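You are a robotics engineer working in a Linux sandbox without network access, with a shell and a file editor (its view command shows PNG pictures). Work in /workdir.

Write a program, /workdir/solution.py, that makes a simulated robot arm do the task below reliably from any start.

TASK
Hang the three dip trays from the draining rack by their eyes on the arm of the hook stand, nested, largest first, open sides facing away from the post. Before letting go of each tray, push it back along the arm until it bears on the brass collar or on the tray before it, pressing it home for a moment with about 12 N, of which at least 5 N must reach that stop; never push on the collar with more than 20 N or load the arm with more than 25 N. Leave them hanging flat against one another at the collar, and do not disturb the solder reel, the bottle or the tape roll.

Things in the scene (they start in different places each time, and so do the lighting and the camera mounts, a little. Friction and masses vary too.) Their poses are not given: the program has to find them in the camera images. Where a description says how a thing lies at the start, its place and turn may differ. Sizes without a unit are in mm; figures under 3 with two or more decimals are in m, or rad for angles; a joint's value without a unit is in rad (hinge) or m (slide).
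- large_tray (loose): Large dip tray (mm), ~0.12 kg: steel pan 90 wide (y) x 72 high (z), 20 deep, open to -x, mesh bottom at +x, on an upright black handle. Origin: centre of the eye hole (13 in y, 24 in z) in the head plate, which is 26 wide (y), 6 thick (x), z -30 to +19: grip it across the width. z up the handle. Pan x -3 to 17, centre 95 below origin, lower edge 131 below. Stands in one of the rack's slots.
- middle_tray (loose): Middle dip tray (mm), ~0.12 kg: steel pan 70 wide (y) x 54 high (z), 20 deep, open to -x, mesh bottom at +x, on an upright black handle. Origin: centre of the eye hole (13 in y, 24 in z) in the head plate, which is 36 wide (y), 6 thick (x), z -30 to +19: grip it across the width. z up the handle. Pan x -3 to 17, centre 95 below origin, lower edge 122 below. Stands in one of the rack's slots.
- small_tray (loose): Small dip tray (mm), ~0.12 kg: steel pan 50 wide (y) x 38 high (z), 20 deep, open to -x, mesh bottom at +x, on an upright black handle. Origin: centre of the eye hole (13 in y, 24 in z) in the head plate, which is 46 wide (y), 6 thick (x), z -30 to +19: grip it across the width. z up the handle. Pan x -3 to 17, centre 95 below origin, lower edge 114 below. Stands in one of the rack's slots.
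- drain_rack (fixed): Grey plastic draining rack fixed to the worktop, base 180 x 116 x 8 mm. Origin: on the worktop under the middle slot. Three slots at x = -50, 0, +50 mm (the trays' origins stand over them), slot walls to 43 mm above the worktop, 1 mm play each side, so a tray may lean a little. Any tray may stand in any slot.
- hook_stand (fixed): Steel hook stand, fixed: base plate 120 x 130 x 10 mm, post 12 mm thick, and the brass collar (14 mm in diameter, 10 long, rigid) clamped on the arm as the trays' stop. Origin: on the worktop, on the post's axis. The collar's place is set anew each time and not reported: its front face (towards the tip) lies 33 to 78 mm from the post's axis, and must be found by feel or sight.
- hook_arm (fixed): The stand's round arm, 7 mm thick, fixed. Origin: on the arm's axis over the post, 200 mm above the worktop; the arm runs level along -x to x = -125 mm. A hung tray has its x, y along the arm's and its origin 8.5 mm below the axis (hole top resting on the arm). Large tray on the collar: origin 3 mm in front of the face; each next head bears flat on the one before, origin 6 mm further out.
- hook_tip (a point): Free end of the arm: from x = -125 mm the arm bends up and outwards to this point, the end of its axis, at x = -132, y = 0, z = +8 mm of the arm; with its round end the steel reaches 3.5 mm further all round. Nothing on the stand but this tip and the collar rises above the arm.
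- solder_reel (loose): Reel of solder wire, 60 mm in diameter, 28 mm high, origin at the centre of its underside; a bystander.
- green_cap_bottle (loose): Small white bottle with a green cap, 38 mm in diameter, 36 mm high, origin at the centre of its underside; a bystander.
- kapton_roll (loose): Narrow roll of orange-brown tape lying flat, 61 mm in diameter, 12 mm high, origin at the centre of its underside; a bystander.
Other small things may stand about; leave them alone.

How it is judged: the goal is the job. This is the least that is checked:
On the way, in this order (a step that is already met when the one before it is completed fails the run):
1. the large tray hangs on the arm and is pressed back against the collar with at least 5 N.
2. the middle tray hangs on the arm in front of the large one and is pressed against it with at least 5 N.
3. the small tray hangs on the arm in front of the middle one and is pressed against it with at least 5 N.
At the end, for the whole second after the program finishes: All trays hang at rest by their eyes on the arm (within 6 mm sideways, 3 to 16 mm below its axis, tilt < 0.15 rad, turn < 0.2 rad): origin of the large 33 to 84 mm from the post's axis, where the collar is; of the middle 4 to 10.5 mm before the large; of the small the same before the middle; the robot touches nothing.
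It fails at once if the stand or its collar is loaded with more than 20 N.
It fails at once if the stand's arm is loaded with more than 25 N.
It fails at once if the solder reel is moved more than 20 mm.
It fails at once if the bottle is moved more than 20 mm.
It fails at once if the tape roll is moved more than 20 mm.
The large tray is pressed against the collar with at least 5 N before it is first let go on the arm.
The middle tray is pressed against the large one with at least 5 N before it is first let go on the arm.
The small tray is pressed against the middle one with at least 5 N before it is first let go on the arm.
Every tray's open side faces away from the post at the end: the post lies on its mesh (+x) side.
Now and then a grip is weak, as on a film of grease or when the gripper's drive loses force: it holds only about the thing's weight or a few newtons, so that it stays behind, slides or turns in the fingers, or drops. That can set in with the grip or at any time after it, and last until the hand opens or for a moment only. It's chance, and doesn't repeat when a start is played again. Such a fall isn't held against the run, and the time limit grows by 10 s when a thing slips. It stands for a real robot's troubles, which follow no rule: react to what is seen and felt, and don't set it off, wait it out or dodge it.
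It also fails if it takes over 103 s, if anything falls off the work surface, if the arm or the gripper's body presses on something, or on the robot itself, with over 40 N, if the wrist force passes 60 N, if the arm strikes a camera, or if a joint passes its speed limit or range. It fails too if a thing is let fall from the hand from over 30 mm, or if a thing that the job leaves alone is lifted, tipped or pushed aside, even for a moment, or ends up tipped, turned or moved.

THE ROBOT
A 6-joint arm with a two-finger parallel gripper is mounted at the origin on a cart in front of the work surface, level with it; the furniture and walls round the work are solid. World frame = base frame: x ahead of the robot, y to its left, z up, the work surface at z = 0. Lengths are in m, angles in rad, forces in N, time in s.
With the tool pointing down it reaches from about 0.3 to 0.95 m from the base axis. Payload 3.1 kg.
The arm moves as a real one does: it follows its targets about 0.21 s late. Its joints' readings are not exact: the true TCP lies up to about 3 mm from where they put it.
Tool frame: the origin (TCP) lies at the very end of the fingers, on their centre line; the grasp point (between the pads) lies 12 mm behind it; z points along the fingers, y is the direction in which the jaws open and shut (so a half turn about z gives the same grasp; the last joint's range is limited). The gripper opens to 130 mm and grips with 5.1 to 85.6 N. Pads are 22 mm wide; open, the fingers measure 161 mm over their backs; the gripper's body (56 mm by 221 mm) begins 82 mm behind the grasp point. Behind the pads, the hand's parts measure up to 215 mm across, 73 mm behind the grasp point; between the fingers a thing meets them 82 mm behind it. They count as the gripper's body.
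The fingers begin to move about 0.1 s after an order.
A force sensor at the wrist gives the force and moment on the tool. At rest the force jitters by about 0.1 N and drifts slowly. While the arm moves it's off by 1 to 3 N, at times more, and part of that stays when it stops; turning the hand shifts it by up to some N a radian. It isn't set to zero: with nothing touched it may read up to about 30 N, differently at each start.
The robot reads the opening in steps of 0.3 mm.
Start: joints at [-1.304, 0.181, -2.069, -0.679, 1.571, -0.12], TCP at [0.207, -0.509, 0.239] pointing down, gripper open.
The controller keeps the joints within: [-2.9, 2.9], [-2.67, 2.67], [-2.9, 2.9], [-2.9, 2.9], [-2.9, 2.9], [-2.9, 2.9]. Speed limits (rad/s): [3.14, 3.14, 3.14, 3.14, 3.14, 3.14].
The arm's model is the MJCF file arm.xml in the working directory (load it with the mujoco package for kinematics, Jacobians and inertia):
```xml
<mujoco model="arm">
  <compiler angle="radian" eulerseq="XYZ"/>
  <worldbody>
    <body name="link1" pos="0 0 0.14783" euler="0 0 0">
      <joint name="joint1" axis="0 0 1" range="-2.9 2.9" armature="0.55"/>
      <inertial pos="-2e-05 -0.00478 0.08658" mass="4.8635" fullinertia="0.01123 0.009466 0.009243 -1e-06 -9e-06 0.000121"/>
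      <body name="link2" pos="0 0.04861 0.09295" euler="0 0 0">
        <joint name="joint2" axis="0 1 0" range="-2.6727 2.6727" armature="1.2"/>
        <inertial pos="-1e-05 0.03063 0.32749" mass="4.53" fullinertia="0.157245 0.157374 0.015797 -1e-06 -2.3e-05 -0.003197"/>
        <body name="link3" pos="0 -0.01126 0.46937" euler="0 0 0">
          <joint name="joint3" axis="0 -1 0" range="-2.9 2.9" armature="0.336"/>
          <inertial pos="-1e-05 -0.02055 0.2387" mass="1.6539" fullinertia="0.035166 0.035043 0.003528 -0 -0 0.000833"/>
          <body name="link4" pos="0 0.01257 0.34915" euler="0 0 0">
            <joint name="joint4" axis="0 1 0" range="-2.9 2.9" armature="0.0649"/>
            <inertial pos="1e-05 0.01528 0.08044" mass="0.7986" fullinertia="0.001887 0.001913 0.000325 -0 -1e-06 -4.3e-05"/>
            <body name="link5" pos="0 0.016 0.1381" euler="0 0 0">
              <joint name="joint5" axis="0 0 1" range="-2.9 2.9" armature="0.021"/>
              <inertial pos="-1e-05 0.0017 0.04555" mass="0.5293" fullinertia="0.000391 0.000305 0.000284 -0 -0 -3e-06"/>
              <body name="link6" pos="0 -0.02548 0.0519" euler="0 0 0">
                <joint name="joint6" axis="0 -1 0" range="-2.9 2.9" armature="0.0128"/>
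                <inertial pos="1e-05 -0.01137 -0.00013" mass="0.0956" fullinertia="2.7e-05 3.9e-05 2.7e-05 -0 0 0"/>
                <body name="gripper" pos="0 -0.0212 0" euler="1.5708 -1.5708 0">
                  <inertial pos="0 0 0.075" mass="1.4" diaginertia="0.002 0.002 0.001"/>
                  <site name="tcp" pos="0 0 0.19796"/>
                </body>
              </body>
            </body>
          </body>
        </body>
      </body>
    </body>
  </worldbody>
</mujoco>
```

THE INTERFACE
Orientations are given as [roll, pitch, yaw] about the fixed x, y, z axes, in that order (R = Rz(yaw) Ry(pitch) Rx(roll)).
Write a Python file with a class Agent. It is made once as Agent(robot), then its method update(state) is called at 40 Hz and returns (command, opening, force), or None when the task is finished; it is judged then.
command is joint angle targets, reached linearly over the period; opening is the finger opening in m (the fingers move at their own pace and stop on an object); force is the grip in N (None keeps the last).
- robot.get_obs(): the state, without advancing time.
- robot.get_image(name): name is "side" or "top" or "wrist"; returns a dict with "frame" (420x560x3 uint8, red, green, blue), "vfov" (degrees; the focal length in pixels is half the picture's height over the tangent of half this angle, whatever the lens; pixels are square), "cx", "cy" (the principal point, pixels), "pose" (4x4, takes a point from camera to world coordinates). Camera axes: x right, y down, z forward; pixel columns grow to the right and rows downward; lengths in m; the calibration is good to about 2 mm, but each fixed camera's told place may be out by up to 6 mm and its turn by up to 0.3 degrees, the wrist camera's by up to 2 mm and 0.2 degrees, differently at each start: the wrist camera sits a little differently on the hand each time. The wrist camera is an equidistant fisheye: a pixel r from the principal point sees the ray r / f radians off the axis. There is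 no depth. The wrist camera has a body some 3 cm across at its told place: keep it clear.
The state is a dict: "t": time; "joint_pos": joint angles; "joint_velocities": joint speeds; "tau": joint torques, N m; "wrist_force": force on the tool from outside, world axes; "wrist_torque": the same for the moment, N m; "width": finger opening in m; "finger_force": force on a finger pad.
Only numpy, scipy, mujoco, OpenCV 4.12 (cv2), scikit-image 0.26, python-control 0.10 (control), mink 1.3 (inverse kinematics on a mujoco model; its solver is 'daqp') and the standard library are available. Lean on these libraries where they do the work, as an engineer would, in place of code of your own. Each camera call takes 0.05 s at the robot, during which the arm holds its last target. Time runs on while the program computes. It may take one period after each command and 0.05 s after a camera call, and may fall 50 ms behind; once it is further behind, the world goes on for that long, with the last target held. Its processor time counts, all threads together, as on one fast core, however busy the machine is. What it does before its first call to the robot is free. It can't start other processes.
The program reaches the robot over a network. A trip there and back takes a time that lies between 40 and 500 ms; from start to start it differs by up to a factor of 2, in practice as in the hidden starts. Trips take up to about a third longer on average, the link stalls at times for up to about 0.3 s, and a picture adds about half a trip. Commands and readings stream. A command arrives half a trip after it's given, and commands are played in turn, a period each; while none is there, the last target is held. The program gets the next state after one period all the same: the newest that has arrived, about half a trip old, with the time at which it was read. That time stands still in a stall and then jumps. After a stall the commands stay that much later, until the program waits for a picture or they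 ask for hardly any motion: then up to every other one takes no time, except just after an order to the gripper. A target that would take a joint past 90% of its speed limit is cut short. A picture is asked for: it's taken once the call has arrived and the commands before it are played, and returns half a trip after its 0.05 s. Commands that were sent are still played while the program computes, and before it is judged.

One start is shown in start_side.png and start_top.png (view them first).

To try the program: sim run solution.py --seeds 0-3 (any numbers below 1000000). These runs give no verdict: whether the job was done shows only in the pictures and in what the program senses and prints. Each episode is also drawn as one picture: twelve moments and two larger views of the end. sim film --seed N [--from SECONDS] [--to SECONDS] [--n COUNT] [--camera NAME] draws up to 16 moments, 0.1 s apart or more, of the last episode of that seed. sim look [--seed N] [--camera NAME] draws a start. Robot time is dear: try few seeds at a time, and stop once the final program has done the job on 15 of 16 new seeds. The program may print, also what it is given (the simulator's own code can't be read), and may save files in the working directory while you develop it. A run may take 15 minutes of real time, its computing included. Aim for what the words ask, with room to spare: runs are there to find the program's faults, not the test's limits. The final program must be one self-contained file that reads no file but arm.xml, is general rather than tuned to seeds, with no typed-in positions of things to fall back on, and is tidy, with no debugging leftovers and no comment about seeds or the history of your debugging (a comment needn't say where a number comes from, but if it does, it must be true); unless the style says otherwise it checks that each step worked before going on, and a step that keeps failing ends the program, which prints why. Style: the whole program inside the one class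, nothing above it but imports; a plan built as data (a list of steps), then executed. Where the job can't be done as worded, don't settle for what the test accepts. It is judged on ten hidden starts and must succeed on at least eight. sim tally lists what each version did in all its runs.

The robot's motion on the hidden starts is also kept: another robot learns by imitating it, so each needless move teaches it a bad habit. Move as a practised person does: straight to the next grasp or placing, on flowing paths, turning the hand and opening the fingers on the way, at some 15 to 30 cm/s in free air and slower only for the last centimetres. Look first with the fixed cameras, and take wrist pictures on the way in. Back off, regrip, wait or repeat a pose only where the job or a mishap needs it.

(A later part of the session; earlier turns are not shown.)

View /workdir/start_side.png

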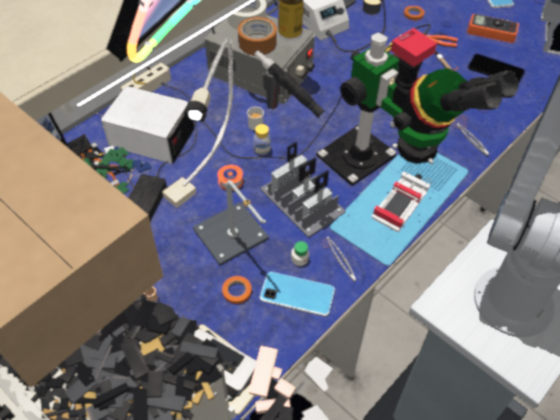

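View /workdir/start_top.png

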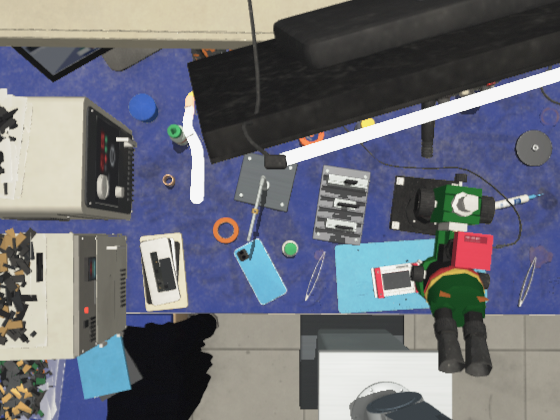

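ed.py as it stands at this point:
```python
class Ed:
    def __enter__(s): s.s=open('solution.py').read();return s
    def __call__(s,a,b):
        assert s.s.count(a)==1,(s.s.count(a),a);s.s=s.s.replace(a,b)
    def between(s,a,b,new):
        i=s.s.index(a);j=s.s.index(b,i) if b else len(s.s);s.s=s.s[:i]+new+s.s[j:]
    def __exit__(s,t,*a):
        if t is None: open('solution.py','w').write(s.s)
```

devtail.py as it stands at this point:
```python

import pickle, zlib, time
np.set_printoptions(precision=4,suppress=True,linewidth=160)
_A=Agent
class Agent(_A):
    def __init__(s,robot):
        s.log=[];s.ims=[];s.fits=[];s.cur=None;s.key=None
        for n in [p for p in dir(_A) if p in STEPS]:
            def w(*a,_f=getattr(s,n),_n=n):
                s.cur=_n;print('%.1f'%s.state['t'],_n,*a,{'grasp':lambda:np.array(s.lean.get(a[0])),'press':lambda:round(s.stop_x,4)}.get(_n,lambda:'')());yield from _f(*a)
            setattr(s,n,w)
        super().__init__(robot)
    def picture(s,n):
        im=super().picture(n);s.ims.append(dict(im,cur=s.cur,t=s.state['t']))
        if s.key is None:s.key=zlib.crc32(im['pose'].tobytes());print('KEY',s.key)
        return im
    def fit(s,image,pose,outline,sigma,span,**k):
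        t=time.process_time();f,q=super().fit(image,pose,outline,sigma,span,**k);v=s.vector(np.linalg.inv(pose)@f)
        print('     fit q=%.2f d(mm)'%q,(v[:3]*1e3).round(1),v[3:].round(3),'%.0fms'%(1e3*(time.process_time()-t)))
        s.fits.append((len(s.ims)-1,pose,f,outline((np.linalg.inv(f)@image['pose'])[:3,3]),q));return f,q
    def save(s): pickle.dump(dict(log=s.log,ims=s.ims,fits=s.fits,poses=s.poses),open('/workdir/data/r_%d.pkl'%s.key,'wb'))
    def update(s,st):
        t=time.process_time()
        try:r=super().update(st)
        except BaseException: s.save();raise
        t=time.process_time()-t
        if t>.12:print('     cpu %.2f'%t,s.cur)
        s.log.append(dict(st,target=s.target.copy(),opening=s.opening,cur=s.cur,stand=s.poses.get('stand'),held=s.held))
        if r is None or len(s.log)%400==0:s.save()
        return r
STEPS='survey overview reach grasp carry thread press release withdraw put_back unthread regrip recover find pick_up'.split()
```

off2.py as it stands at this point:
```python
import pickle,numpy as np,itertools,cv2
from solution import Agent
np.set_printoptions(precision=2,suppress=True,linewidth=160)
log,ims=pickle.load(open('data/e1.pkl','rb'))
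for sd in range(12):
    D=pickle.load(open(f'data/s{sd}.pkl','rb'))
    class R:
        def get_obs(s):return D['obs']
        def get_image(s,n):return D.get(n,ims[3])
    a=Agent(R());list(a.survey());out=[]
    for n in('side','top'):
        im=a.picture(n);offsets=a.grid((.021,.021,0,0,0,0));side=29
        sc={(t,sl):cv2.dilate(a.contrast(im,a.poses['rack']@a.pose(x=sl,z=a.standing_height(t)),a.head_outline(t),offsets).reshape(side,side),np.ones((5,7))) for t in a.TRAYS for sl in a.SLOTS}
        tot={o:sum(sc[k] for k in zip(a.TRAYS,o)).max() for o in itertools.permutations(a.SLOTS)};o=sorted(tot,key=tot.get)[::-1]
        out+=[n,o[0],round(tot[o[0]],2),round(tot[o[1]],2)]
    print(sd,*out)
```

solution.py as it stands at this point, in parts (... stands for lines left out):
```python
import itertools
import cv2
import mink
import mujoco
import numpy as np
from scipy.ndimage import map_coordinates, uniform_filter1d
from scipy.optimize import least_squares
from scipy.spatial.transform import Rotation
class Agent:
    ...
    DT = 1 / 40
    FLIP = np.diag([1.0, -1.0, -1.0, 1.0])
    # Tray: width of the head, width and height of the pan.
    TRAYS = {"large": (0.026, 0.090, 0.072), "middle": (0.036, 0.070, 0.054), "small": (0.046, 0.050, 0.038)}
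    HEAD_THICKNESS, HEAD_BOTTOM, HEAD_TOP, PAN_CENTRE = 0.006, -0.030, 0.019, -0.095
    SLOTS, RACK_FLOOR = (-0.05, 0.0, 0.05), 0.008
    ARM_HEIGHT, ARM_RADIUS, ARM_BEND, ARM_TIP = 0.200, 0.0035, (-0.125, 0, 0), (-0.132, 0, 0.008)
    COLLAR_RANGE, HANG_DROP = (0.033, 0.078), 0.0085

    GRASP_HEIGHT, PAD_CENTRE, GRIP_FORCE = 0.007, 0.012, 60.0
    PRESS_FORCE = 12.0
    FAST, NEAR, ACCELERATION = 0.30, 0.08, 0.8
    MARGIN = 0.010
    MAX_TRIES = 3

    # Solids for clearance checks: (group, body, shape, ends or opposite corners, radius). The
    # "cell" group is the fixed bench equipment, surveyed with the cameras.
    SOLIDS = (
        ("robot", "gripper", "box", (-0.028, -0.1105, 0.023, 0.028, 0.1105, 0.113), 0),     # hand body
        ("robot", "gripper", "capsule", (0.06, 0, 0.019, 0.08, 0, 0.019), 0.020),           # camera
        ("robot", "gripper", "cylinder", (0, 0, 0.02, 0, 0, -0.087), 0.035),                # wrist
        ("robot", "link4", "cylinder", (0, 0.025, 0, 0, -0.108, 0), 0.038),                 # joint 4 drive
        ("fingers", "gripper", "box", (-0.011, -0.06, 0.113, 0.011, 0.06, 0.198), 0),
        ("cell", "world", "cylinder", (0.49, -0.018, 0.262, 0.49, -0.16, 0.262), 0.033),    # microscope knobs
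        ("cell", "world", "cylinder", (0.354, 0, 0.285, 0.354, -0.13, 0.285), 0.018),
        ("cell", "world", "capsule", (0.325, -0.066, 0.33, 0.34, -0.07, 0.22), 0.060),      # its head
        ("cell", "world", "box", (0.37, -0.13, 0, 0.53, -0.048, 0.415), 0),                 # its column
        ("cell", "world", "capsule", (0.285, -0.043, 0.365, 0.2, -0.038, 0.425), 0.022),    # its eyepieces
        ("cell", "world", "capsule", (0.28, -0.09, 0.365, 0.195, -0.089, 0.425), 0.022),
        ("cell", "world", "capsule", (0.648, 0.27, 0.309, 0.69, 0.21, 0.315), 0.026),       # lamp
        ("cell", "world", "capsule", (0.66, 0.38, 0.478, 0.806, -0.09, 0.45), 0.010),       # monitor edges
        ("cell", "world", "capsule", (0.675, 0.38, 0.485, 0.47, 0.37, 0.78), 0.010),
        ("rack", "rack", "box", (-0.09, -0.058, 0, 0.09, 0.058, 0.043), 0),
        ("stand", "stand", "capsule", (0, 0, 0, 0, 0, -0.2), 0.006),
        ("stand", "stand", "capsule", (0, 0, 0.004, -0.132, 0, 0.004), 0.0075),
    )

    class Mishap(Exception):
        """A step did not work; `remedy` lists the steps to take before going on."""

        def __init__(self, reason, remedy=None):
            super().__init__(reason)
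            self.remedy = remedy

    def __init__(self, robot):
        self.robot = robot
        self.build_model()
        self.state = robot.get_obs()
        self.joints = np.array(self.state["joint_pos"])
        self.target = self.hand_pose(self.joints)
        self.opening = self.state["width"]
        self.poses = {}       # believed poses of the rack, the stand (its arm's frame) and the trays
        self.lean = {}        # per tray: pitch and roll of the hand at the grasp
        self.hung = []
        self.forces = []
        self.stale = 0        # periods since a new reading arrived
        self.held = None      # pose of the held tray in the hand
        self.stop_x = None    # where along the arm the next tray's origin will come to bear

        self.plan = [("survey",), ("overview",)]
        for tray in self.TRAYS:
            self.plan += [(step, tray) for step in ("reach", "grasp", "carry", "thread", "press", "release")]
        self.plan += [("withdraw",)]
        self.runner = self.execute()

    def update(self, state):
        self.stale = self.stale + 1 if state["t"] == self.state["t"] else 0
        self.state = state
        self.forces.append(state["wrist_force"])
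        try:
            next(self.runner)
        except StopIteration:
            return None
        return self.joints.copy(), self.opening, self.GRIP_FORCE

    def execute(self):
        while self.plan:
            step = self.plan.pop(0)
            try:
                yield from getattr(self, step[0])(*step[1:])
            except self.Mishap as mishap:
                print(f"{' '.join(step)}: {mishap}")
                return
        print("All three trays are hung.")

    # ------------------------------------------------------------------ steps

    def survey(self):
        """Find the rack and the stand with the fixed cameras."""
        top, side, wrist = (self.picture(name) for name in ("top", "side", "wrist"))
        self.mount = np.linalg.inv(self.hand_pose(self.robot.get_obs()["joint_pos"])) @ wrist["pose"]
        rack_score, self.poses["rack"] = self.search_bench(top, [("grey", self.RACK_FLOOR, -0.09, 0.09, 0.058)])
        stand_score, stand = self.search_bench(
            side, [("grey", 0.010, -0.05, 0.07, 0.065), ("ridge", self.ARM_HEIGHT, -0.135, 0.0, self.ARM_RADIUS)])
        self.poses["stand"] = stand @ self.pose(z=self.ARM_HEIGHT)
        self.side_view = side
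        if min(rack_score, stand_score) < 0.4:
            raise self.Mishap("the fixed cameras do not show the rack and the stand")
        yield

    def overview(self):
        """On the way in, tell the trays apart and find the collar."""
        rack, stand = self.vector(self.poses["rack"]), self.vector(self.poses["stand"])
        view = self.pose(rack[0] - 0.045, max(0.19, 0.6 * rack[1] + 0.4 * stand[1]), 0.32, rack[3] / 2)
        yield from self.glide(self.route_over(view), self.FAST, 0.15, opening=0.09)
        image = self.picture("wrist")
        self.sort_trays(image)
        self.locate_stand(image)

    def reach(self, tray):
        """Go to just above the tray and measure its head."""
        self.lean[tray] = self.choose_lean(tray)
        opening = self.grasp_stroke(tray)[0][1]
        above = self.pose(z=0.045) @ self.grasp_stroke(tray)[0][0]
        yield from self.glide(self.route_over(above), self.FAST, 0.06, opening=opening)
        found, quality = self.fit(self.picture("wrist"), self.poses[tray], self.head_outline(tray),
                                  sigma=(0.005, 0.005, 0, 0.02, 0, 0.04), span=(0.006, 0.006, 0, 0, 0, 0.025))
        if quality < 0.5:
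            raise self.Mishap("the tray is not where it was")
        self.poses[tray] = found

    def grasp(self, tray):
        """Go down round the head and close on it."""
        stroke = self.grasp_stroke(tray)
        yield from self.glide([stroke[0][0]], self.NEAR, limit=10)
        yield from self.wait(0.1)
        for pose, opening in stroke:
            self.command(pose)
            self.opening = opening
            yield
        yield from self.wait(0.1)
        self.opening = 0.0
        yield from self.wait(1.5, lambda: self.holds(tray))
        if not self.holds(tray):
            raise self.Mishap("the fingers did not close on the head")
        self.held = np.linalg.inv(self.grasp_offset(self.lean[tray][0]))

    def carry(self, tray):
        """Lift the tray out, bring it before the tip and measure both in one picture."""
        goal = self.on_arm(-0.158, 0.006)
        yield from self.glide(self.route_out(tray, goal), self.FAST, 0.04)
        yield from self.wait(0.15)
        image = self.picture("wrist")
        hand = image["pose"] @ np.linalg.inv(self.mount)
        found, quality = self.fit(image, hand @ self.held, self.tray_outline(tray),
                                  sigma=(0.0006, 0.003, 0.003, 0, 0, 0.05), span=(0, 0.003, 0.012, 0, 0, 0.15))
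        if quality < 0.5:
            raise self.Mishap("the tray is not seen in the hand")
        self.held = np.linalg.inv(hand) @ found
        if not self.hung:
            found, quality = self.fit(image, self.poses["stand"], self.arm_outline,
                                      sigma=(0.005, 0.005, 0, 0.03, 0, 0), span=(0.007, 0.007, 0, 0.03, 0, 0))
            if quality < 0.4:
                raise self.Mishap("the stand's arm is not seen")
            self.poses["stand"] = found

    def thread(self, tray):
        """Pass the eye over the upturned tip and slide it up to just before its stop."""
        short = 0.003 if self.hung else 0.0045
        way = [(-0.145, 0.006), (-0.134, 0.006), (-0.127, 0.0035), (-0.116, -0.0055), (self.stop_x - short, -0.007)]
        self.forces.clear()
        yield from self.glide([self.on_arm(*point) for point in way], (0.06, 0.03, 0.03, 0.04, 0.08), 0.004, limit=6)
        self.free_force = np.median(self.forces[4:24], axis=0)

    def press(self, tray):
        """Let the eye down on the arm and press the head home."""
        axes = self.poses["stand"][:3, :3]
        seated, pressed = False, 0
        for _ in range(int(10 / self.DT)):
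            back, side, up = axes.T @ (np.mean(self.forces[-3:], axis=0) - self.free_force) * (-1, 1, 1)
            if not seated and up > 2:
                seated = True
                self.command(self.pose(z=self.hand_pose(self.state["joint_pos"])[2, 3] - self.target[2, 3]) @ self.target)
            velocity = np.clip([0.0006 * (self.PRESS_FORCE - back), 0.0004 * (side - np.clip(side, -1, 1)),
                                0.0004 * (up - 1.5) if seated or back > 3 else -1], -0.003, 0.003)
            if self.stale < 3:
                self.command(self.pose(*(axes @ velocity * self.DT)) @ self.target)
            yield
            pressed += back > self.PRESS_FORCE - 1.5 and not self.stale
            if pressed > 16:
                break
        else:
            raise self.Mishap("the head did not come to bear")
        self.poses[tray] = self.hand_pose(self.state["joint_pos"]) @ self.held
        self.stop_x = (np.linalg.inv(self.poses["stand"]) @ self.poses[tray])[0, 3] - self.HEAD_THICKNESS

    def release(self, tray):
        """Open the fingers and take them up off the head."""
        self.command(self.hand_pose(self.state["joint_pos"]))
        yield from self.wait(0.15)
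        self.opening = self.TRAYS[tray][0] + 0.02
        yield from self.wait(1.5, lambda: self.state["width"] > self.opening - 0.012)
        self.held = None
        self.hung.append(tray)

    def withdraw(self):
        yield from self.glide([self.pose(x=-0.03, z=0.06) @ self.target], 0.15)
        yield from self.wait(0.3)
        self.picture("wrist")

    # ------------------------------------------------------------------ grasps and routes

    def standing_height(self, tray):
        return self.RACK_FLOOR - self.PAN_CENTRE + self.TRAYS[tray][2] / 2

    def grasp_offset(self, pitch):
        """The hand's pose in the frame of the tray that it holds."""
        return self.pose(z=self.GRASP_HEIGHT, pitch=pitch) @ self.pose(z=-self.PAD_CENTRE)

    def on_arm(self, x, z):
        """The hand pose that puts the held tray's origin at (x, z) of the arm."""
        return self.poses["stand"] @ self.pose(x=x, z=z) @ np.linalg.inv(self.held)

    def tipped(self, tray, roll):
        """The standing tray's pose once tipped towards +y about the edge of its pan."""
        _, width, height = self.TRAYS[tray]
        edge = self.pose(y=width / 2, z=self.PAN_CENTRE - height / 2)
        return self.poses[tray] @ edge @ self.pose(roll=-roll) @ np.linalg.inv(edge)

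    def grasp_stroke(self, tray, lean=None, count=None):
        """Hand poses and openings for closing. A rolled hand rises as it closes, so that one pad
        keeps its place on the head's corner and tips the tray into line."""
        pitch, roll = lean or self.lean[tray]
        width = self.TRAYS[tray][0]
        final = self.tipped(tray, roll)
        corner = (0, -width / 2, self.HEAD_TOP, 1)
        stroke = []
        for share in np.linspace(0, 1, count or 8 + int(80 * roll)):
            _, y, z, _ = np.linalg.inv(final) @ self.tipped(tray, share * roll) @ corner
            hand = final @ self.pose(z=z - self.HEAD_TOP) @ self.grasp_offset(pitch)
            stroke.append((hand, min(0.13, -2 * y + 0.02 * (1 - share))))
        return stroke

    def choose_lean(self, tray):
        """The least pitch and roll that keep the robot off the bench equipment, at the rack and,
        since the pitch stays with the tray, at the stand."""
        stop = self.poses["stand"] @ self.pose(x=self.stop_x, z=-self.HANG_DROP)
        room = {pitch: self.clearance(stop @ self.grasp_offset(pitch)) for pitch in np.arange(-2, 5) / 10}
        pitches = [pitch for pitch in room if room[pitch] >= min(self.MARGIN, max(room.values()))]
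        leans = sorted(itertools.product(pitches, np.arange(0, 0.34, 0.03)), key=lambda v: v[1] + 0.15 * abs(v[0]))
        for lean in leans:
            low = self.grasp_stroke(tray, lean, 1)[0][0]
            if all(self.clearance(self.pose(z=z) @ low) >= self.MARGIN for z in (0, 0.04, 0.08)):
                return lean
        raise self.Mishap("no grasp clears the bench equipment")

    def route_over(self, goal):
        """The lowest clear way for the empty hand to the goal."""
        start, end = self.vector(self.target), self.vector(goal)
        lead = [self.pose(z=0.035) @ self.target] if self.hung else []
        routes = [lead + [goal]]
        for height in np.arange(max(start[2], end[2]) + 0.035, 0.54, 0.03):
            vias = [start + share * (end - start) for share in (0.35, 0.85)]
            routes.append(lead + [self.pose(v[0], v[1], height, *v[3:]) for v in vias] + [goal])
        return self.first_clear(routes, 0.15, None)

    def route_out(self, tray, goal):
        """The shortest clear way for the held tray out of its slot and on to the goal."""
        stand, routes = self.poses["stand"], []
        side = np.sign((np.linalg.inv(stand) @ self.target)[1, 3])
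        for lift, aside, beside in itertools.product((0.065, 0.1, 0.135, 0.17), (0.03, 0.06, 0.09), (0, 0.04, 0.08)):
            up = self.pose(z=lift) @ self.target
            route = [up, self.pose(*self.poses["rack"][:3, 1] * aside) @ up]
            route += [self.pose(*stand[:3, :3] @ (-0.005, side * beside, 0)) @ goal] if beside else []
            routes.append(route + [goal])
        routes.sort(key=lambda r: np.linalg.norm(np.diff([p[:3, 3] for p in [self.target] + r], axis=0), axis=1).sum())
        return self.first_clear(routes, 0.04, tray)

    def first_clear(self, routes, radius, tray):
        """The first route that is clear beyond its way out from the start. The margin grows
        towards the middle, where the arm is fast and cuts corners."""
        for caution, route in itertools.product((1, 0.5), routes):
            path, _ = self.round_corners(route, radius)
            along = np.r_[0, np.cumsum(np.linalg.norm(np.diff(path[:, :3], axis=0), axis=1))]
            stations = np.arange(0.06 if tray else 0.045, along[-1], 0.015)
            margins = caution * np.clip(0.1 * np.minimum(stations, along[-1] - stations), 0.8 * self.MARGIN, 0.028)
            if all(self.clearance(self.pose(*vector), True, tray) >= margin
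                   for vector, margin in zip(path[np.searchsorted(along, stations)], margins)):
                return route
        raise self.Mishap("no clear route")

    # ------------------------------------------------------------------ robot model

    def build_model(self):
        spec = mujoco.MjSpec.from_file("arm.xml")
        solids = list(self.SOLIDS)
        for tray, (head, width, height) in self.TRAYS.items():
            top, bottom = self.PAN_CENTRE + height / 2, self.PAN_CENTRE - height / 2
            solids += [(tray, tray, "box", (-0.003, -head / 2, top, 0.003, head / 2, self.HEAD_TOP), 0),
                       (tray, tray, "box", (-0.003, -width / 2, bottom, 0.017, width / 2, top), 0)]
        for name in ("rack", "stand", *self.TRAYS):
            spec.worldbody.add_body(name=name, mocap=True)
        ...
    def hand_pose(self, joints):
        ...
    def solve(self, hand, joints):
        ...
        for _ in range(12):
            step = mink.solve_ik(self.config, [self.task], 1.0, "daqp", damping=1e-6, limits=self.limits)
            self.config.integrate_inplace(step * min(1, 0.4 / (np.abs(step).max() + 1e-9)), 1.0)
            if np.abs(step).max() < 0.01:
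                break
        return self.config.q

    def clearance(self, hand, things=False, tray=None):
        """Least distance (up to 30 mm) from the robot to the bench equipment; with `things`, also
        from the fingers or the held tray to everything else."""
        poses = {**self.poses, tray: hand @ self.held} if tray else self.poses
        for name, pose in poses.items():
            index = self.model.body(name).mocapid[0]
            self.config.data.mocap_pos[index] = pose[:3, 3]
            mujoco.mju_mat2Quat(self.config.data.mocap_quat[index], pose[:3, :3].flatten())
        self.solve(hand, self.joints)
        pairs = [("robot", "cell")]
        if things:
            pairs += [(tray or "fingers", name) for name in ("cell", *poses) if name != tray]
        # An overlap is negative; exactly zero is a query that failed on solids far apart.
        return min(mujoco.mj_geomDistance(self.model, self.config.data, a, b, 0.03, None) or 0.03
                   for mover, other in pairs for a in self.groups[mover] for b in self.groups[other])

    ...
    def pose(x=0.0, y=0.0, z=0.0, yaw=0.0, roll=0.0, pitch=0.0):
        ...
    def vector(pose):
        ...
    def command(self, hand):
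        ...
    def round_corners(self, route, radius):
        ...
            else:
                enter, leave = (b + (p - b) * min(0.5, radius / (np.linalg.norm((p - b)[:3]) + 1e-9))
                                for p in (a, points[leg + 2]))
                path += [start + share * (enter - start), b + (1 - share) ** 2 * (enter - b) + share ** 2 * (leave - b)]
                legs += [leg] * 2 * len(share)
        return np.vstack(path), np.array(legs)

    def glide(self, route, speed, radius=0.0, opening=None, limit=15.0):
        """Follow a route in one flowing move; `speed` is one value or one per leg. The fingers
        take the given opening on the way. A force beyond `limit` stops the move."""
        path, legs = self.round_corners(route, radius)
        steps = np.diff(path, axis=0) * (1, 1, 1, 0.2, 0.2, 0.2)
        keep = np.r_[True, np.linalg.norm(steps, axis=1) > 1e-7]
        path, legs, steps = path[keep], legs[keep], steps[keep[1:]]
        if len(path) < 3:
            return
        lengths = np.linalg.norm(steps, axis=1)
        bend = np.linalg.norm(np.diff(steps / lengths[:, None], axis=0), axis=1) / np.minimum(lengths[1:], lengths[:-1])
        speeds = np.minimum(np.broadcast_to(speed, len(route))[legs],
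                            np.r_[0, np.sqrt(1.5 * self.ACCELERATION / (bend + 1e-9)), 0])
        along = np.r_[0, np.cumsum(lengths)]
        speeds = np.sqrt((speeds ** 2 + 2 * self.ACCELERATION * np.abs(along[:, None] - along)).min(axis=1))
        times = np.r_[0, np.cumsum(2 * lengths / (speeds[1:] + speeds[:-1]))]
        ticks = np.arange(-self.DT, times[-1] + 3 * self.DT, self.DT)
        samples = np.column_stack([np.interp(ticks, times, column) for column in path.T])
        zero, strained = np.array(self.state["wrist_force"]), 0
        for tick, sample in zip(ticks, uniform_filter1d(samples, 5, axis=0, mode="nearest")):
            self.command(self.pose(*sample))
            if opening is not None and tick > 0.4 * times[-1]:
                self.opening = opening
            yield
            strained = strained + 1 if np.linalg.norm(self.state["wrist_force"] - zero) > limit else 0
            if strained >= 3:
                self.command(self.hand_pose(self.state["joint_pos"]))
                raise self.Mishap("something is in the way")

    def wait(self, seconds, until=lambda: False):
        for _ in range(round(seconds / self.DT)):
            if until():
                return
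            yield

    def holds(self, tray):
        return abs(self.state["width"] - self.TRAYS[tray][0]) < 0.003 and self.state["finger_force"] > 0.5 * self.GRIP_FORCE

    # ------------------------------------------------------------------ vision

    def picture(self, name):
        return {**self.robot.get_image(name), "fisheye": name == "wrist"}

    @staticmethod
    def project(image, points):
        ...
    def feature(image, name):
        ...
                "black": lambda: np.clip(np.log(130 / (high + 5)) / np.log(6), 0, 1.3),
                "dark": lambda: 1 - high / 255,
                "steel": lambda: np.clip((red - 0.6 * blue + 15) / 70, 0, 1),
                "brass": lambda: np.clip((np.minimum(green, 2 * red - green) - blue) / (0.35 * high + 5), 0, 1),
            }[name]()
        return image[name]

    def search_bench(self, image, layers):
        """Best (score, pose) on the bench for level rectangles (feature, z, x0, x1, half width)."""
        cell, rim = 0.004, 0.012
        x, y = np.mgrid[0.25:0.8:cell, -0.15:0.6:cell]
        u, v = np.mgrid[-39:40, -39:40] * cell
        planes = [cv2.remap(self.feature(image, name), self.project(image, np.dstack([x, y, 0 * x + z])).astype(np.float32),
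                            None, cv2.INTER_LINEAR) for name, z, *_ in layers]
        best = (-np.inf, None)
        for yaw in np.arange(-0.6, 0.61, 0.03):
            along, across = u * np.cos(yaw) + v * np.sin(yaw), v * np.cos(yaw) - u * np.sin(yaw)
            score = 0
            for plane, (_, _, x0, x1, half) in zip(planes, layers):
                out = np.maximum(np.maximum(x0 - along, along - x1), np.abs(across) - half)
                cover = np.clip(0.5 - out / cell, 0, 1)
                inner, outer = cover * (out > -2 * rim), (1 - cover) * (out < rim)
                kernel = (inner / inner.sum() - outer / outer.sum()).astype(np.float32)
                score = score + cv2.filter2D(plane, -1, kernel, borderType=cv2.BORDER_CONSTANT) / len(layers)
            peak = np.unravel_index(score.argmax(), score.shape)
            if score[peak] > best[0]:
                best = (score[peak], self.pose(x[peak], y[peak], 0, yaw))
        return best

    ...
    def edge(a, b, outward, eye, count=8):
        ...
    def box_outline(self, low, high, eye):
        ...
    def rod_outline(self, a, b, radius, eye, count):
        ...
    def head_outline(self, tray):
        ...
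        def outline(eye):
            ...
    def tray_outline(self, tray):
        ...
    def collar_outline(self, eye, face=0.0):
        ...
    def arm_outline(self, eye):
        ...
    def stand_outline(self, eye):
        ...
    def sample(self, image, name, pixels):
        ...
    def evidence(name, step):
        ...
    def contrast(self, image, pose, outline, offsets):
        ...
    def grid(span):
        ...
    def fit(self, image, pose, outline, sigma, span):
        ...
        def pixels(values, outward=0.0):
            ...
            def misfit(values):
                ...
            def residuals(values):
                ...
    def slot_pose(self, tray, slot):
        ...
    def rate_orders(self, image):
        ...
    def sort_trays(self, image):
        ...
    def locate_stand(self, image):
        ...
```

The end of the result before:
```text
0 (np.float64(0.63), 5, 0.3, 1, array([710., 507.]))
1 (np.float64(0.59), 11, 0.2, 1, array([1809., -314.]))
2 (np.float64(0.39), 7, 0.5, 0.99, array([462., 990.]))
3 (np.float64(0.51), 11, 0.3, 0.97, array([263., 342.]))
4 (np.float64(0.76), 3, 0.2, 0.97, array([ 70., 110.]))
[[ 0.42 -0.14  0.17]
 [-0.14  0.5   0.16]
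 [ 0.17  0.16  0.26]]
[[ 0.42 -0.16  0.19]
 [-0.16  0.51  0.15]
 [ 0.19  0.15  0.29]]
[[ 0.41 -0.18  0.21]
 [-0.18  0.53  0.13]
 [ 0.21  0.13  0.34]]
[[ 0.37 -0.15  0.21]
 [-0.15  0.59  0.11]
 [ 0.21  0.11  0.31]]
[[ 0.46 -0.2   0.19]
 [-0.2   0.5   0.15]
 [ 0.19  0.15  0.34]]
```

```bash
cd /workdir; python - <<'E'
from ed import Ed
with Ed() as rep:
    rep.between('    GRASP_HEIGHT,','    # Solids for','''    GRASP_HEIGHT, PAD_CENTRE, GRIP_FORCE = 0.007, 0.012, 60.0
    PRESS_FORCE, SEAT_FORCE = 12.0, 2.5
    JOINT_STIFFNESS = np.array([1500, 3000, 1500, 500, 150, 100])    # rough, N m/rad
    FAST, NEAR, CREEP, ACCELERATION = 0.30, 0.08, 0.002, 0.8
    MARGIN = 0.010

    # The eye's way onto the arm, as (x, z) of the arm's frame; the first point is where it is measured.
    THREAD_WAY = ((-0.158, 0.006), (-0.145, 0.006), (-0.134, 0.006), (-0.127, 0.0035), (-0.116, -0.0055))

    # The steps for one tray, and those that replace the rest of them after each kind of mishap.
    HANG = ("thread", "press", "release")
    FETCH = ("reach", "grasp", "carry", "sight", *HANG)
    REMEDIES = {
        "missed": ("let_go", *FETCH),
        "slipped": ("set_down", "let_go", *FETCH),
        "too weak": ("unthread", "set_down", "let_go", *FETCH),
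        "blocked": ("unthread", "sight", *HANG),
        "left on arm": ("let_go", "reach", "grasp", *HANG),
    }
    MAX_MISHAPS = 3

''')
    rep('''        ("rack", "rack",''','''        ("cell", "world", "box", (0.2, 0.575, 0, 0.75, 0.9, 0.45), 0),                      # machines on the left
        ("rack", "rack",''')
    rep.between('        """A step did not work','    def __init__(self, robot)','''        """A step did not work; `kind` names the remedy, if there is one."""

        def __init__(self, reason, kind=None):
            super().__init__(reason)
            self.kind = kind

''')
    rep.between('        self.plan = [("survey"','    def update(','''        self.plan = [("survey",), ("overview",), *((step, tray) for tray in self.TRAYS for step in self.FETCH), ("inspect",)]
        self.runner = self.execute()

''')
    rep.between('    def execute(','    def overview(','''    def execute(self):
        mishaps = dict.fromkeys(self.TRAYS, 0)
        while self.plan:
            name, *args = self.plan.pop(0)
            try:
                yield from getattr(self, name)(*args)
            except self.Mishap as mishap:
                print(f"{' '.join([name, *args])}: {mishap}")
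                if not args or mishap.kind is None or mishaps[args[0]] == self.MAX_MISHAPS:
                    print("Stopping: this cannot be put right.")
                    return
                tray = args[0]
                mishaps[tray] += 1
                remedy = [(step, tray) for step in self.REMEDIES[mishap.kind]]
                self.plan = remedy + [step for step in self.plan if tray not in step]
        print("All three trays hang at the collar.")

    # ------------------------------------------------------------------ steps

    def survey(self):
        """Find the rack and the stand with the fixed cameras."""
        top, side, wrist = (self.picture(name) for name in ("top", "side", "wrist"))
        self.top_view, self.side_view = top, side
        self.mount = np.linalg.inv(self.hand_pose(self.robot.get_obs()["joint_pos"])) @ wrist["pose"]
        rack_score, self.poses["rack"] = self.search_bench(
            [(view, "grey", self.RACK_FLOOR, -0.09, 0.09, 0.058) for view in (top, side)])
        stand_score, stand = self.search_bench(
            [(side, "grey", 0.010, -0.05, 0.07, 0.065), (side, "ridge", self.ARM_HEIGHT, -0.135, 0.0, self.ARM_RADIUS)])
        self.poses["stand"] = stand @ self.pose(z=self.ARM_HEIGHT)
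        if min(rack_score, stand_score) < 0.3:
            raise self.Mishap("the fixed cameras do not show the rack and the stand")
        yield

''')
    rep.between('    def reach(','    # ------------------------------------------------------------------ grasps','''    def reach(self, tray):
        """Go to just above the tray and measure its head."""
        self.lean[tray] = self.choose_lean(tray)
        low, opening = self.grasp_stroke(tray)[0]
        yield from self.glide(self.route_over(self.pose(z=0.045) @ low), self.FAST, 0.06, opening=opening)
        span = (0.015, 0.012, 0, 0, 0, 0) if self.loose == tray else (0.006, 0.006, 0, 0, 0, 0)
        found, quality = self.fit(self.picture("wrist"), self.poses[tray], self.head_outline(tray),
                                  sigma=(0.01, 0.01, 0, 0.02, 0, 0.02), span=span)
        if quality < 0.5:
            raise self.Mishap("the tray is not where it should be")
        self.poses[tray] = found

    def grasp(self, tray):
        """Go down round the head and close on it."""
        stroke = self.grasp_stroke(tray)
        yield from self.glide([stroke[0][0]], self.NEAR, limit=10, kind="missed")
        yield from self.wait(0.1)
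        for pose, self.opening in stroke:
            self.command(pose)
            yield
        yield from self.wait(0.1)
        self.opening = 0.0
        yield from self.wait(1.2, lambda: self.grips(tray))
        if not self.grips(tray):
            raise self.Mishap("the fingers have no firm hold", "missed")
        self.held = np.linalg.inv(self.grasp_offset(self.lean[tray][0]))

    def carry(self, tray):
        """Lift the tray out and bring it before the tip."""
        yield from self.glide(self.route_out(tray, self.on_arm(*self.THREAD_WAY[0])), self.FAST, 0.04, tray=tray)
        yield from self.wait(0.15)

    def sight(self, tray):
        """Measure the held tray and, while it is bare, the stand's arm in the same picture."""
        image = self.picture("wrist")
        slide, turn = self.measure_held(tray, image)
        if slide > 0.0045 or turn > 0.04 or not self.grips(tray):
            raise self.Mishap(f"the grip is weak (slid {1000 * slide:.0f} mm, turned {turn:.2f} rad)", "slipped")
        if not self.hung:
            found, quality = self.fit(image, self.poses["stand"], self.arm_outline,
                                      sigma=(0.005, 0.005, 0, 0.03, 0, 0), span=(0.007, 0.007, 0, 0.03, 0, 0))
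            if quality < 0.4:
                raise self.Mishap("the stand's arm is not seen")
            self.poses["stand"] = found
        yield from ()

    def thread(self, tray):
        """Pass the eye over the upturned tip and slide it up to just before its stop."""
        way = [*self.THREAD_WAY[1:], (self.stop_x - (0.003 if self.hung else 0.004), 0.0012 - self.HANG_DROP)]
        here = self.along_arm(self.target @ self.held)[0]
        legs = [(self.on_arm(*point), speed) for point, speed in zip(way, (0.06, 0.03, 0.03, 0.04, 0.08)) if point[0] > here]
        if legs:
            route, speeds = zip(*legs)
            yield from self.glide(route, speeds, 0.004, limit=7, kind="blocked", tray=tray)

    def press(self, tray):
        """Let the eye down on the arm, creep to the stop and hold the head against it."""
        axes = self.poses["stand"][:3, :3]
        compliance = axes.T @ self.compliance() @ axes
        wanted = np.array([self.PRESS_FORCE, 0, -self.SEAT_FORCE])
        seated, pressed = False, 0
        for _ in range(int(10 / self.DT)):
            push = axes.T @ (self.free_force - np.mean(self.forces[-3:], axis=0))
            rise = axes.T @ (np.mean(self.forces[-9:-6], axis=0) - np.mean(self.forces[-3:], axis=0))
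            hand = self.hand_pose(self.state["joint_pos"])
            x, _, z = self.along_arm(hand @ self.held)
            if x > self.stop_x + 0.005:
                raise self.Mishap("the fingers slide past the head", "too weak")
            if not seated and (push[2] < -1.5 or push[0] > 5 or z < -self.HANG_DROP - 0.004):
                seated = True
                self.command(self.pose(z=min(0.001, max(0, hand[2, 3] - 0.0002 - self.target[2, 3]))) @ self.target)
            if push[0] > 3.5:
                velocity = compliance @ (wanted - push - 2 * rise)
                velocity /= max(1, velocity[0] / self.CREEP)
            elif seated:
                velocity = np.array([self.CREEP, 0, compliance[2, 2] * (wanted[2] - push[2])])
            else:
                velocity = np.array([self.CREEP * (self.along_arm(self.target @ self.held)[0] < self.stop_x - 0.0007), 0, -0.0017])
            if self.stale < 3:
                self.command(self.pose(*(axes @ velocity * self.DT)) @ self.target)
            yield
            self.check_held(tray)
            pressed += push[0] > self.PRESS_FORCE - 1.5 and not self.stale
            if pressed > 0.4 / self.DT:
                break
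        else:
            raise self.Mishap("the force does not build up", "too weak")
        if x < self.stop_x - 0.0045:
            raise self.Mishap("the tray is held up before its stop", "blocked")
        self.poses[tray] = hand @ self.held
        self.stop_x = min(x, self.stop_x + 0.001) - self.HEAD_THICKNESS

    def release(self, tray):
        """Ease off and open the fingers."""
        yield from self.let_go(tray)
        self.hung.append(tray)

    def inspect(self):
        """Draw the hand clear and check that the last tray has stayed against the others."""
        yield from self.glide([self.pose(z=0.035) @ self.target, self.pose(x=-0.03, z=0.05) @ self.target], 0.15, 0.02)
        yield from self.wait(0.2)
        tray = self.hung[-1]
        found, quality = self.fit(self.picture("wrist"), self.poses[tray], self.head_outline(tray),
                                  sigma=(0.01, 0.003, 0, 0.03, 0, 0.02), span=(0.012, 0.003, 0, 0, 0, 0))
        if quality < 0.3 or self.along_arm(found)[0] < self.along_arm(self.poses[tray])[0] - 0.004:
            raise self.Mishap("the last tray is not seen against the others")

    # ------------------------------------------------------------------ steps after a mishap

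    def let_go(self, tray):
        self.command(self.hand_pose(self.state["joint_pos"]))
        yield from self.wait(0.15)
        self.opening = max(self.opening, self.TRAYS[tray][0] + 0.02)
        yield from self.wait(1.5, lambda: self.state["width"] > self.opening - 0.012)
        if self.state["width"] < self.opening - 0.012:
            raise self.Mishap("the fingers do not open")
        self.held = None

    def unthread(self, tray):
        """Take the tray off the arm again without letting go of it."""
        self.command(self.hand_pose(self.state["joint_pos"]))
        self.measure_held(tray, self.picture("wrist"))
        x = self.along_arm(self.target @ self.held)[0]
        way = [(x - 0.003, 0.003 - self.HANG_DROP)] if x > self.THREAD_WAY[-1][0] + 0.003 else []
        way += [point for point in self.THREAD_WAY[::-1] if point[0] < x - 0.003]
        if way:
            yield from self.glide([self.on_arm(*point) for point in way], 0.04, 0.004, limit=18, tray=tray)
        yield from self.wait(0.2)

    def set_down(self, tray):
        """Stand the tray on the nearest free patch of the bench, to take a fresh grip."""
        self.measure_held(tray, self.picture("wrist"))
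        place, route = self.choose_place(tray)
        yield from self.glide(route, (0.15,) * (len(route) - 1) + (0.04,), 0.02, limit=18, tray=tray)
        yield from self.wait(0.25)
        self.poses[tray], self.loose = place, tray

    # ------------------------------------------------------------------ the held tray

    def grips(self, tray):
        return abs(self.state["width"] - self.TRAYS[tray][0]) < 0.003 and self.state["finger_force"] > self.GRIP_FORCE / 2

    def check_held(self, tray):
        """If the fingers have shut on nothing, work out where the tray has stayed."""
        if self.state["width"] > self.TRAYS[tray][0] - 0.005:
            return
        last = self.hand_pose(self.state["joint_pos"]) @ self.held
        x, y, _ = self.along_arm(last)
        self.loose = tray
        if x > self.THREAD_WAY[1][0] and abs(y) < 0.01:
            x = np.clip(x + 0.014, self.ARM_BEND[0] + 0.006, self.stop_x)
            self.poses[tray] = self.poses["stand"] @ self.pose(x=x, z=-self.HANG_DROP)
            raise self.Mishap("the tray has stayed on the arm", "left on arm")
        if np.linalg.norm((last - self.poses[tray])[:2, 3]) < 0.03:
            raise self.Mishap("the tray has stayed behind", "missed")
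        raise self.Mishap("the tray has fallen")

    def measure_held(self, tray, image):
        """Update the tray's pose in the hand; returns how far it has slid and turned."""
        hand = image["pose"] @ np.linalg.inv(self.mount)
        expected, outline = hand @ self.held, self.tray_outline(tray)
        found, quality = self.fit(image, expected, outline, (0.0006, 0.003, 0.003, 0, 0, 0.05), (0, 0.003, 0.0045, 0, 0, 0.05))
        if quality < 0.7:
            wide = self.fit(image, expected, outline, (0.006, 0.003, 0.012, 0, 0, 0.2), (0.006, 0, 0.018, 0, 0, 0.25))
            if wide[1] > quality + 0.1:
                found, quality = wide
        if quality < 0.4:
            self.check_held(tray)
            raise self.Mishap("the tray is not seen in the hand")
        self.held = np.linalg.inv(hand) @ found
        x, _, z, _, _, pitch = self.vector(np.linalg.inv(expected) @ found)
        return np.hypot(x, z), abs(pitch)

    def along_arm(self, pose):
        """A pose's position in the frame of the stand's arm."""
        return (np.linalg.inv(self.poses["stand"]) @ pose)[:3, 3]

''')
    rep('''        self.hung = []
''','''        self.hung = []
        self.loose = None     # a tray whose place is only roughly known after a mishap
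''')
    rep('''        self.forces = []
''','''        self.forces = [self.state["wrist_force"]]
        self.free_force = None    # the wrist reading with nothing touched
''')
    rep.between('        lead = [self.pose(z=0.035)','    def route_out(','''        lead = [self.pose(z=0.035) @ self.target] if self.clearance(self.target, "fingers") < self.MARGIN else []
        routes = [lead + [goal]]
        for height in np.arange(max(start[2], end[2]) + 0.035, 0.54, 0.03):
            vias = [start + share * (end - start) for share in (0.35, 0.85)]
            routes.append(lead + [self.pose(v[0], v[1], height, *v[3:]) for v in vias] + [goal])
        return self.first_clear(routes, 0.06, 0.045, "fingers")

''')
    rep('self.glide(self.route_over(view), self.FAST, 0.15,','self.glide(self.route_over(view), self.FAST, 0.12,')
    rep('''        side = np.sign((np.linalg.inv(stand) @ self.target)[1, 3])
''','''        side = np.sign(self.along_arm(self.target)[1])
''')
    rep('(0.03, 0.06, 0.09), (0, 0.04, 0.08))','(0, 0.03, 0.06, 0.09), (0, 0.04, 0.08))')
    rep('''            route = [up, self.pose(*self.poses["rack"][:3, 1] * aside) @ up]
''','''            route = [up, self.pose(*self.poses["rack"][:3, 1] * aside) @ up] if aside else [up]
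''')
    rep.between('        return self.first_clear(routes, 0.04, tray)','    # ------------------------------------------------------------------ robot model','''        return self.first_clear(routes, 0.04, 0.06, tray)

    def choose_place(self, tray):
        """The nearest patch of bare worktop on which the held tray can be stood, and the way there."""
        cell, yaw = 0.004, self.vector(self.poses["stand"])[3]
        x, y = np.mgrid[0.3:0.66:cell, 0.0:0.56:cell]
        bare = self.bench_map(self.top_view, "blue", x, y, 0)
        u, v = np.mgrid[-18:19, -18:19] * cell
        patch = (np.abs(u * np.cos(yaw) + v * np.sin(yaw) - 0.007) < 0.028) \\
            & (np.abs(v * np.cos(yaw) - u * np.sin(yaw)) < self.TRAYS[tray][1] / 2 + 0.018)
        free = cv2.filter2D(bare, -1, patch / patch.sum(), borderType=cv2.BORDER_CONSTANT)[::3, ::3] > 0.985
        spots = np.column_stack([x[::3, ::3][free], y[::3, ::3][free]])
        here = self.target @ self.held
        for spot in sorted(spots, key=lambda spot: np.linalg.norm(spot - here[:2, 3])):
            place = self.pose(*spot, self.standing_height(tray) - self.RACK_FLOOR, yaw)
            hand = place @ np.linalg.inv(self.held)
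            route = [self.pose(z=z) @ hand for z in (here[2, 3] - place[2, 3], 0.015, -0.001)]
            if self.clearance(hand, "fingers", skip=tray) >= 2 * self.MARGIN and self.is_clear(route, 0.02, 0, tray, 0.5):
                return place, route
        raise self.Mishap("there is no free place on the bench")

    def is_clear(self, route, radius, way_out, mover, caution):
        """Whether a route is clear after its first `way_out` metres. The margin grows towards the
        middle, where the arm is fast and cuts corners."""
        path, _ = self.round_corners(route, radius)
        along = np.r_[0, np.cumsum(np.linalg.norm(np.diff(path[:, :3], axis=0), axis=1))]
        stations = np.arange(way_out, along[-1], 0.015)
        margins = caution * np.clip(0.1 * np.minimum(stations, along[-1] - stations), 0.8 * self.MARGIN, 0.028)
        return all(self.clearance(self.pose(*vector), mover) >= margin
                   for vector, margin in zip(path[np.searchsorted(along, stations)], margins))

    def first_clear(self, routes, radius, way_out, mover):
        for caution, route in itertools.product((1, 0.5), routes):
            if self.is_clear(route, radius, way_out, mover, caution):
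                return route
        raise self.Mishap("there is no clear route")

''')
    rep.between('    def clearance(','        for name, pose in poses','''    def compliance(self):
        """How far the TCP's target must move for each newton of push."""
        jacobian = np.zeros((3, 6))
        self.config.update(self.joints)
        mujoco.mj_jacSite(self.model, self.config.data, jacobian, None, self.model.site("tcp").id)
        return jacobian / self.JOINT_STIFFNESS @ jacobian.T

    def clearance(self, hand, mover=None, skip=None):
        """Least distance (up to 30 mm) from the robot to the bench equipment and from the mover
        ("fingers" or the held tray) to everything else but `skip`."""
        poses = {**self.poses, mover: hand @ self.held} if mover in self.TRAYS else self.poses
''')
    rep('''        if things:
            pairs += [(tray or "fingers", name) for name in ("cell", *poses) if name != tray]
''','''        if mover:
            others = [name for name in poses if name not in (mover, skip)]
            pairs += [(mover, "cell"), *itertools.product((mover, "robot"), others)]
''')
    rep('for mover, other in pairs for a in self.groups[mover] for','for one, other in pairs for a in self.groups[one] for')
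    rep('''opening=None, limit=15.0):
        """Follow a route in one flowing move; `speed` is one value or one per leg. The fingers
        take the given opening on the way. A force beyond `limit` stops the move."""''','''opening=None, limit=15.0, kind=None, tray=None):
        """Follow a route in one flowing move; `speed` is one value or one per leg. The fingers take
        the given opening on the way. The move stops if the held `tray` is lost, or with a mishap
        of the given `kind` if the force changes by more than `limit`."""''')
    rep.between('        zero, strained =','    def wait(','''        first = len(self.forces)
        for tick, sample in zip(ticks, uniform_filter1d(samples, 5, axis=0, mode="nearest")):
            self.command(self.pose(*sample))
            if opening is not None and tick > 0.4 * times[-1]:
                self.opening = opening
            yield
            if tray:
                self.check_held(tray)
            self.free_force = np.median(self.forces[first:first + 16], axis=0)
            if np.linalg.norm(np.median(self.forces[first:][-5:], axis=0) - self.free_force) > limit:
                self.command(self.hand_pose(self.state["joint_pos"]))
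                raise self.Mishap("something is in the way", kind)

''')
    rep('''        self.forces.append(state["wrist_force"])
''','''        if not self.stale:
            self.forces.append(state["wrist_force"])
''')
    rep.between('    def holds(','    # ------------------------------------------------------------------ vision','')
    rep('''                "dark":''','''                "blue": lambda: (blue > 1.2 * np.maximum(red, green) + 3).astype(np.float32),
                "dark":''')
    rep.between('    def search_bench(','        best = (-np.inf','''    def bench_map(self, image, name, x, y, z):
        """A feature as it lies on the level grid x, y at height z."""
        pixels = self.project(image, np.dstack([x, y, np.full_like(x, z)])).astype(np.float32)
        return cv2.remap(self.feature(image, name), pixels, None, cv2.INTER_LINEAR)

    def search_bench(self, layers):
        """Best (score, pose) on the bench for level rectangles (image, feature, z, x0, x1, half width)."""
        cell, rim = 0.004, 0.012
        x, y = np.mgrid[0.25:0.8:cell, -0.15:0.6:cell]
        u, v = np.mgrid[-39:40, -39:40] * cell
        planes = [self.bench_map(image, name, x, y, z) for image, name, z, *_ in layers]
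''')
    rep('(_, _, x0, x1, half)','(*_, x0, x1, half)')
E
sed -i "s/^STEPS=.*/STEPS='survey overview reach grasp carry sight thread press release inspect set_down unthread find pick_up stand_up'.split()/" devtail.py
cat > off2.py <<'E'
import pickle,numpy as np,itertools,cv2,time,glob
from solution import Agent
np.set_printoptions(precision=3,suppress=True,linewidth=160)
log,ims=pickle.load(open('data/e1.pkl','rb'))
for sd in range(12):
    D=pickle.load(open(f'data/s{sd}.pkl','rb'))
    class R:
        def get_obs(s):return D['obs']
        def get_image(s,n):return D.get(n,ims[3])
    a=Agent(R());f=a.search_bench;sc=[]
    def g(l):r=f(l);sc.append(round(float(r[0]),2));return r
    a.search_bench=g;t=time.process_time();list(a.survey());t=time.process_time()-t
    a.held=np.linalg.inv(a.grasp_offset(.2));a.joints=np.array([.5,.2,-2,-.7,1.57,0]);a.command(a.on_arm(-.158,.006));t1=time.process_time()
    pl,r=a.choose_place('large')
    print(sd,sc,a.vector(a.poses['rack'])[[0,1,3]],a.vector(a.poses['stand'])[[0,1,3]],round(t,2),a.target[:2,3],pl[:2,3],round(time.process_time()-t1,2))
E
python off2.py
```

```text
0 [0.64, 0.76] [ 0.514  0.086 -0.3  ] [ 0.558  0.25  -0.24 ] 0.27 [0.402 0.288] [0.336 0.408] 0.01
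1 [0.73, 0.73] [0.514 0.118 0.27 ] [ 0.55   0.322 -0.06 ] 0.27 [0.39  0.332] [0.324 0.42 ] 0.01
2 [0.65, 0.76] [ 0.498  0.09  -0.24 ] [ 0.582  0.358 -0.06 ] 0.27 [0.422 0.368] [0.336 0.42 ] 0.01
3 [0.73, 0.73] [0.486 0.082 0.03 ] [ 0.582  0.358 -0.24 ] 0.27 [0.426 0.396] [0.336 0.408] 0.01
Traceback (most recent call last):
  File "/workdir/off2.py", line 14, in <module>
    pl,r=a.choose_place('large')
         ~~~~~~~~~~~~~~^^^^^^^^^
  File "/workdir/solution.py", line 415, in choose_place
    raise self.Mishap("there is no free place on the bench")
solution.Agent.Mishap: there is no free place on the bench
```

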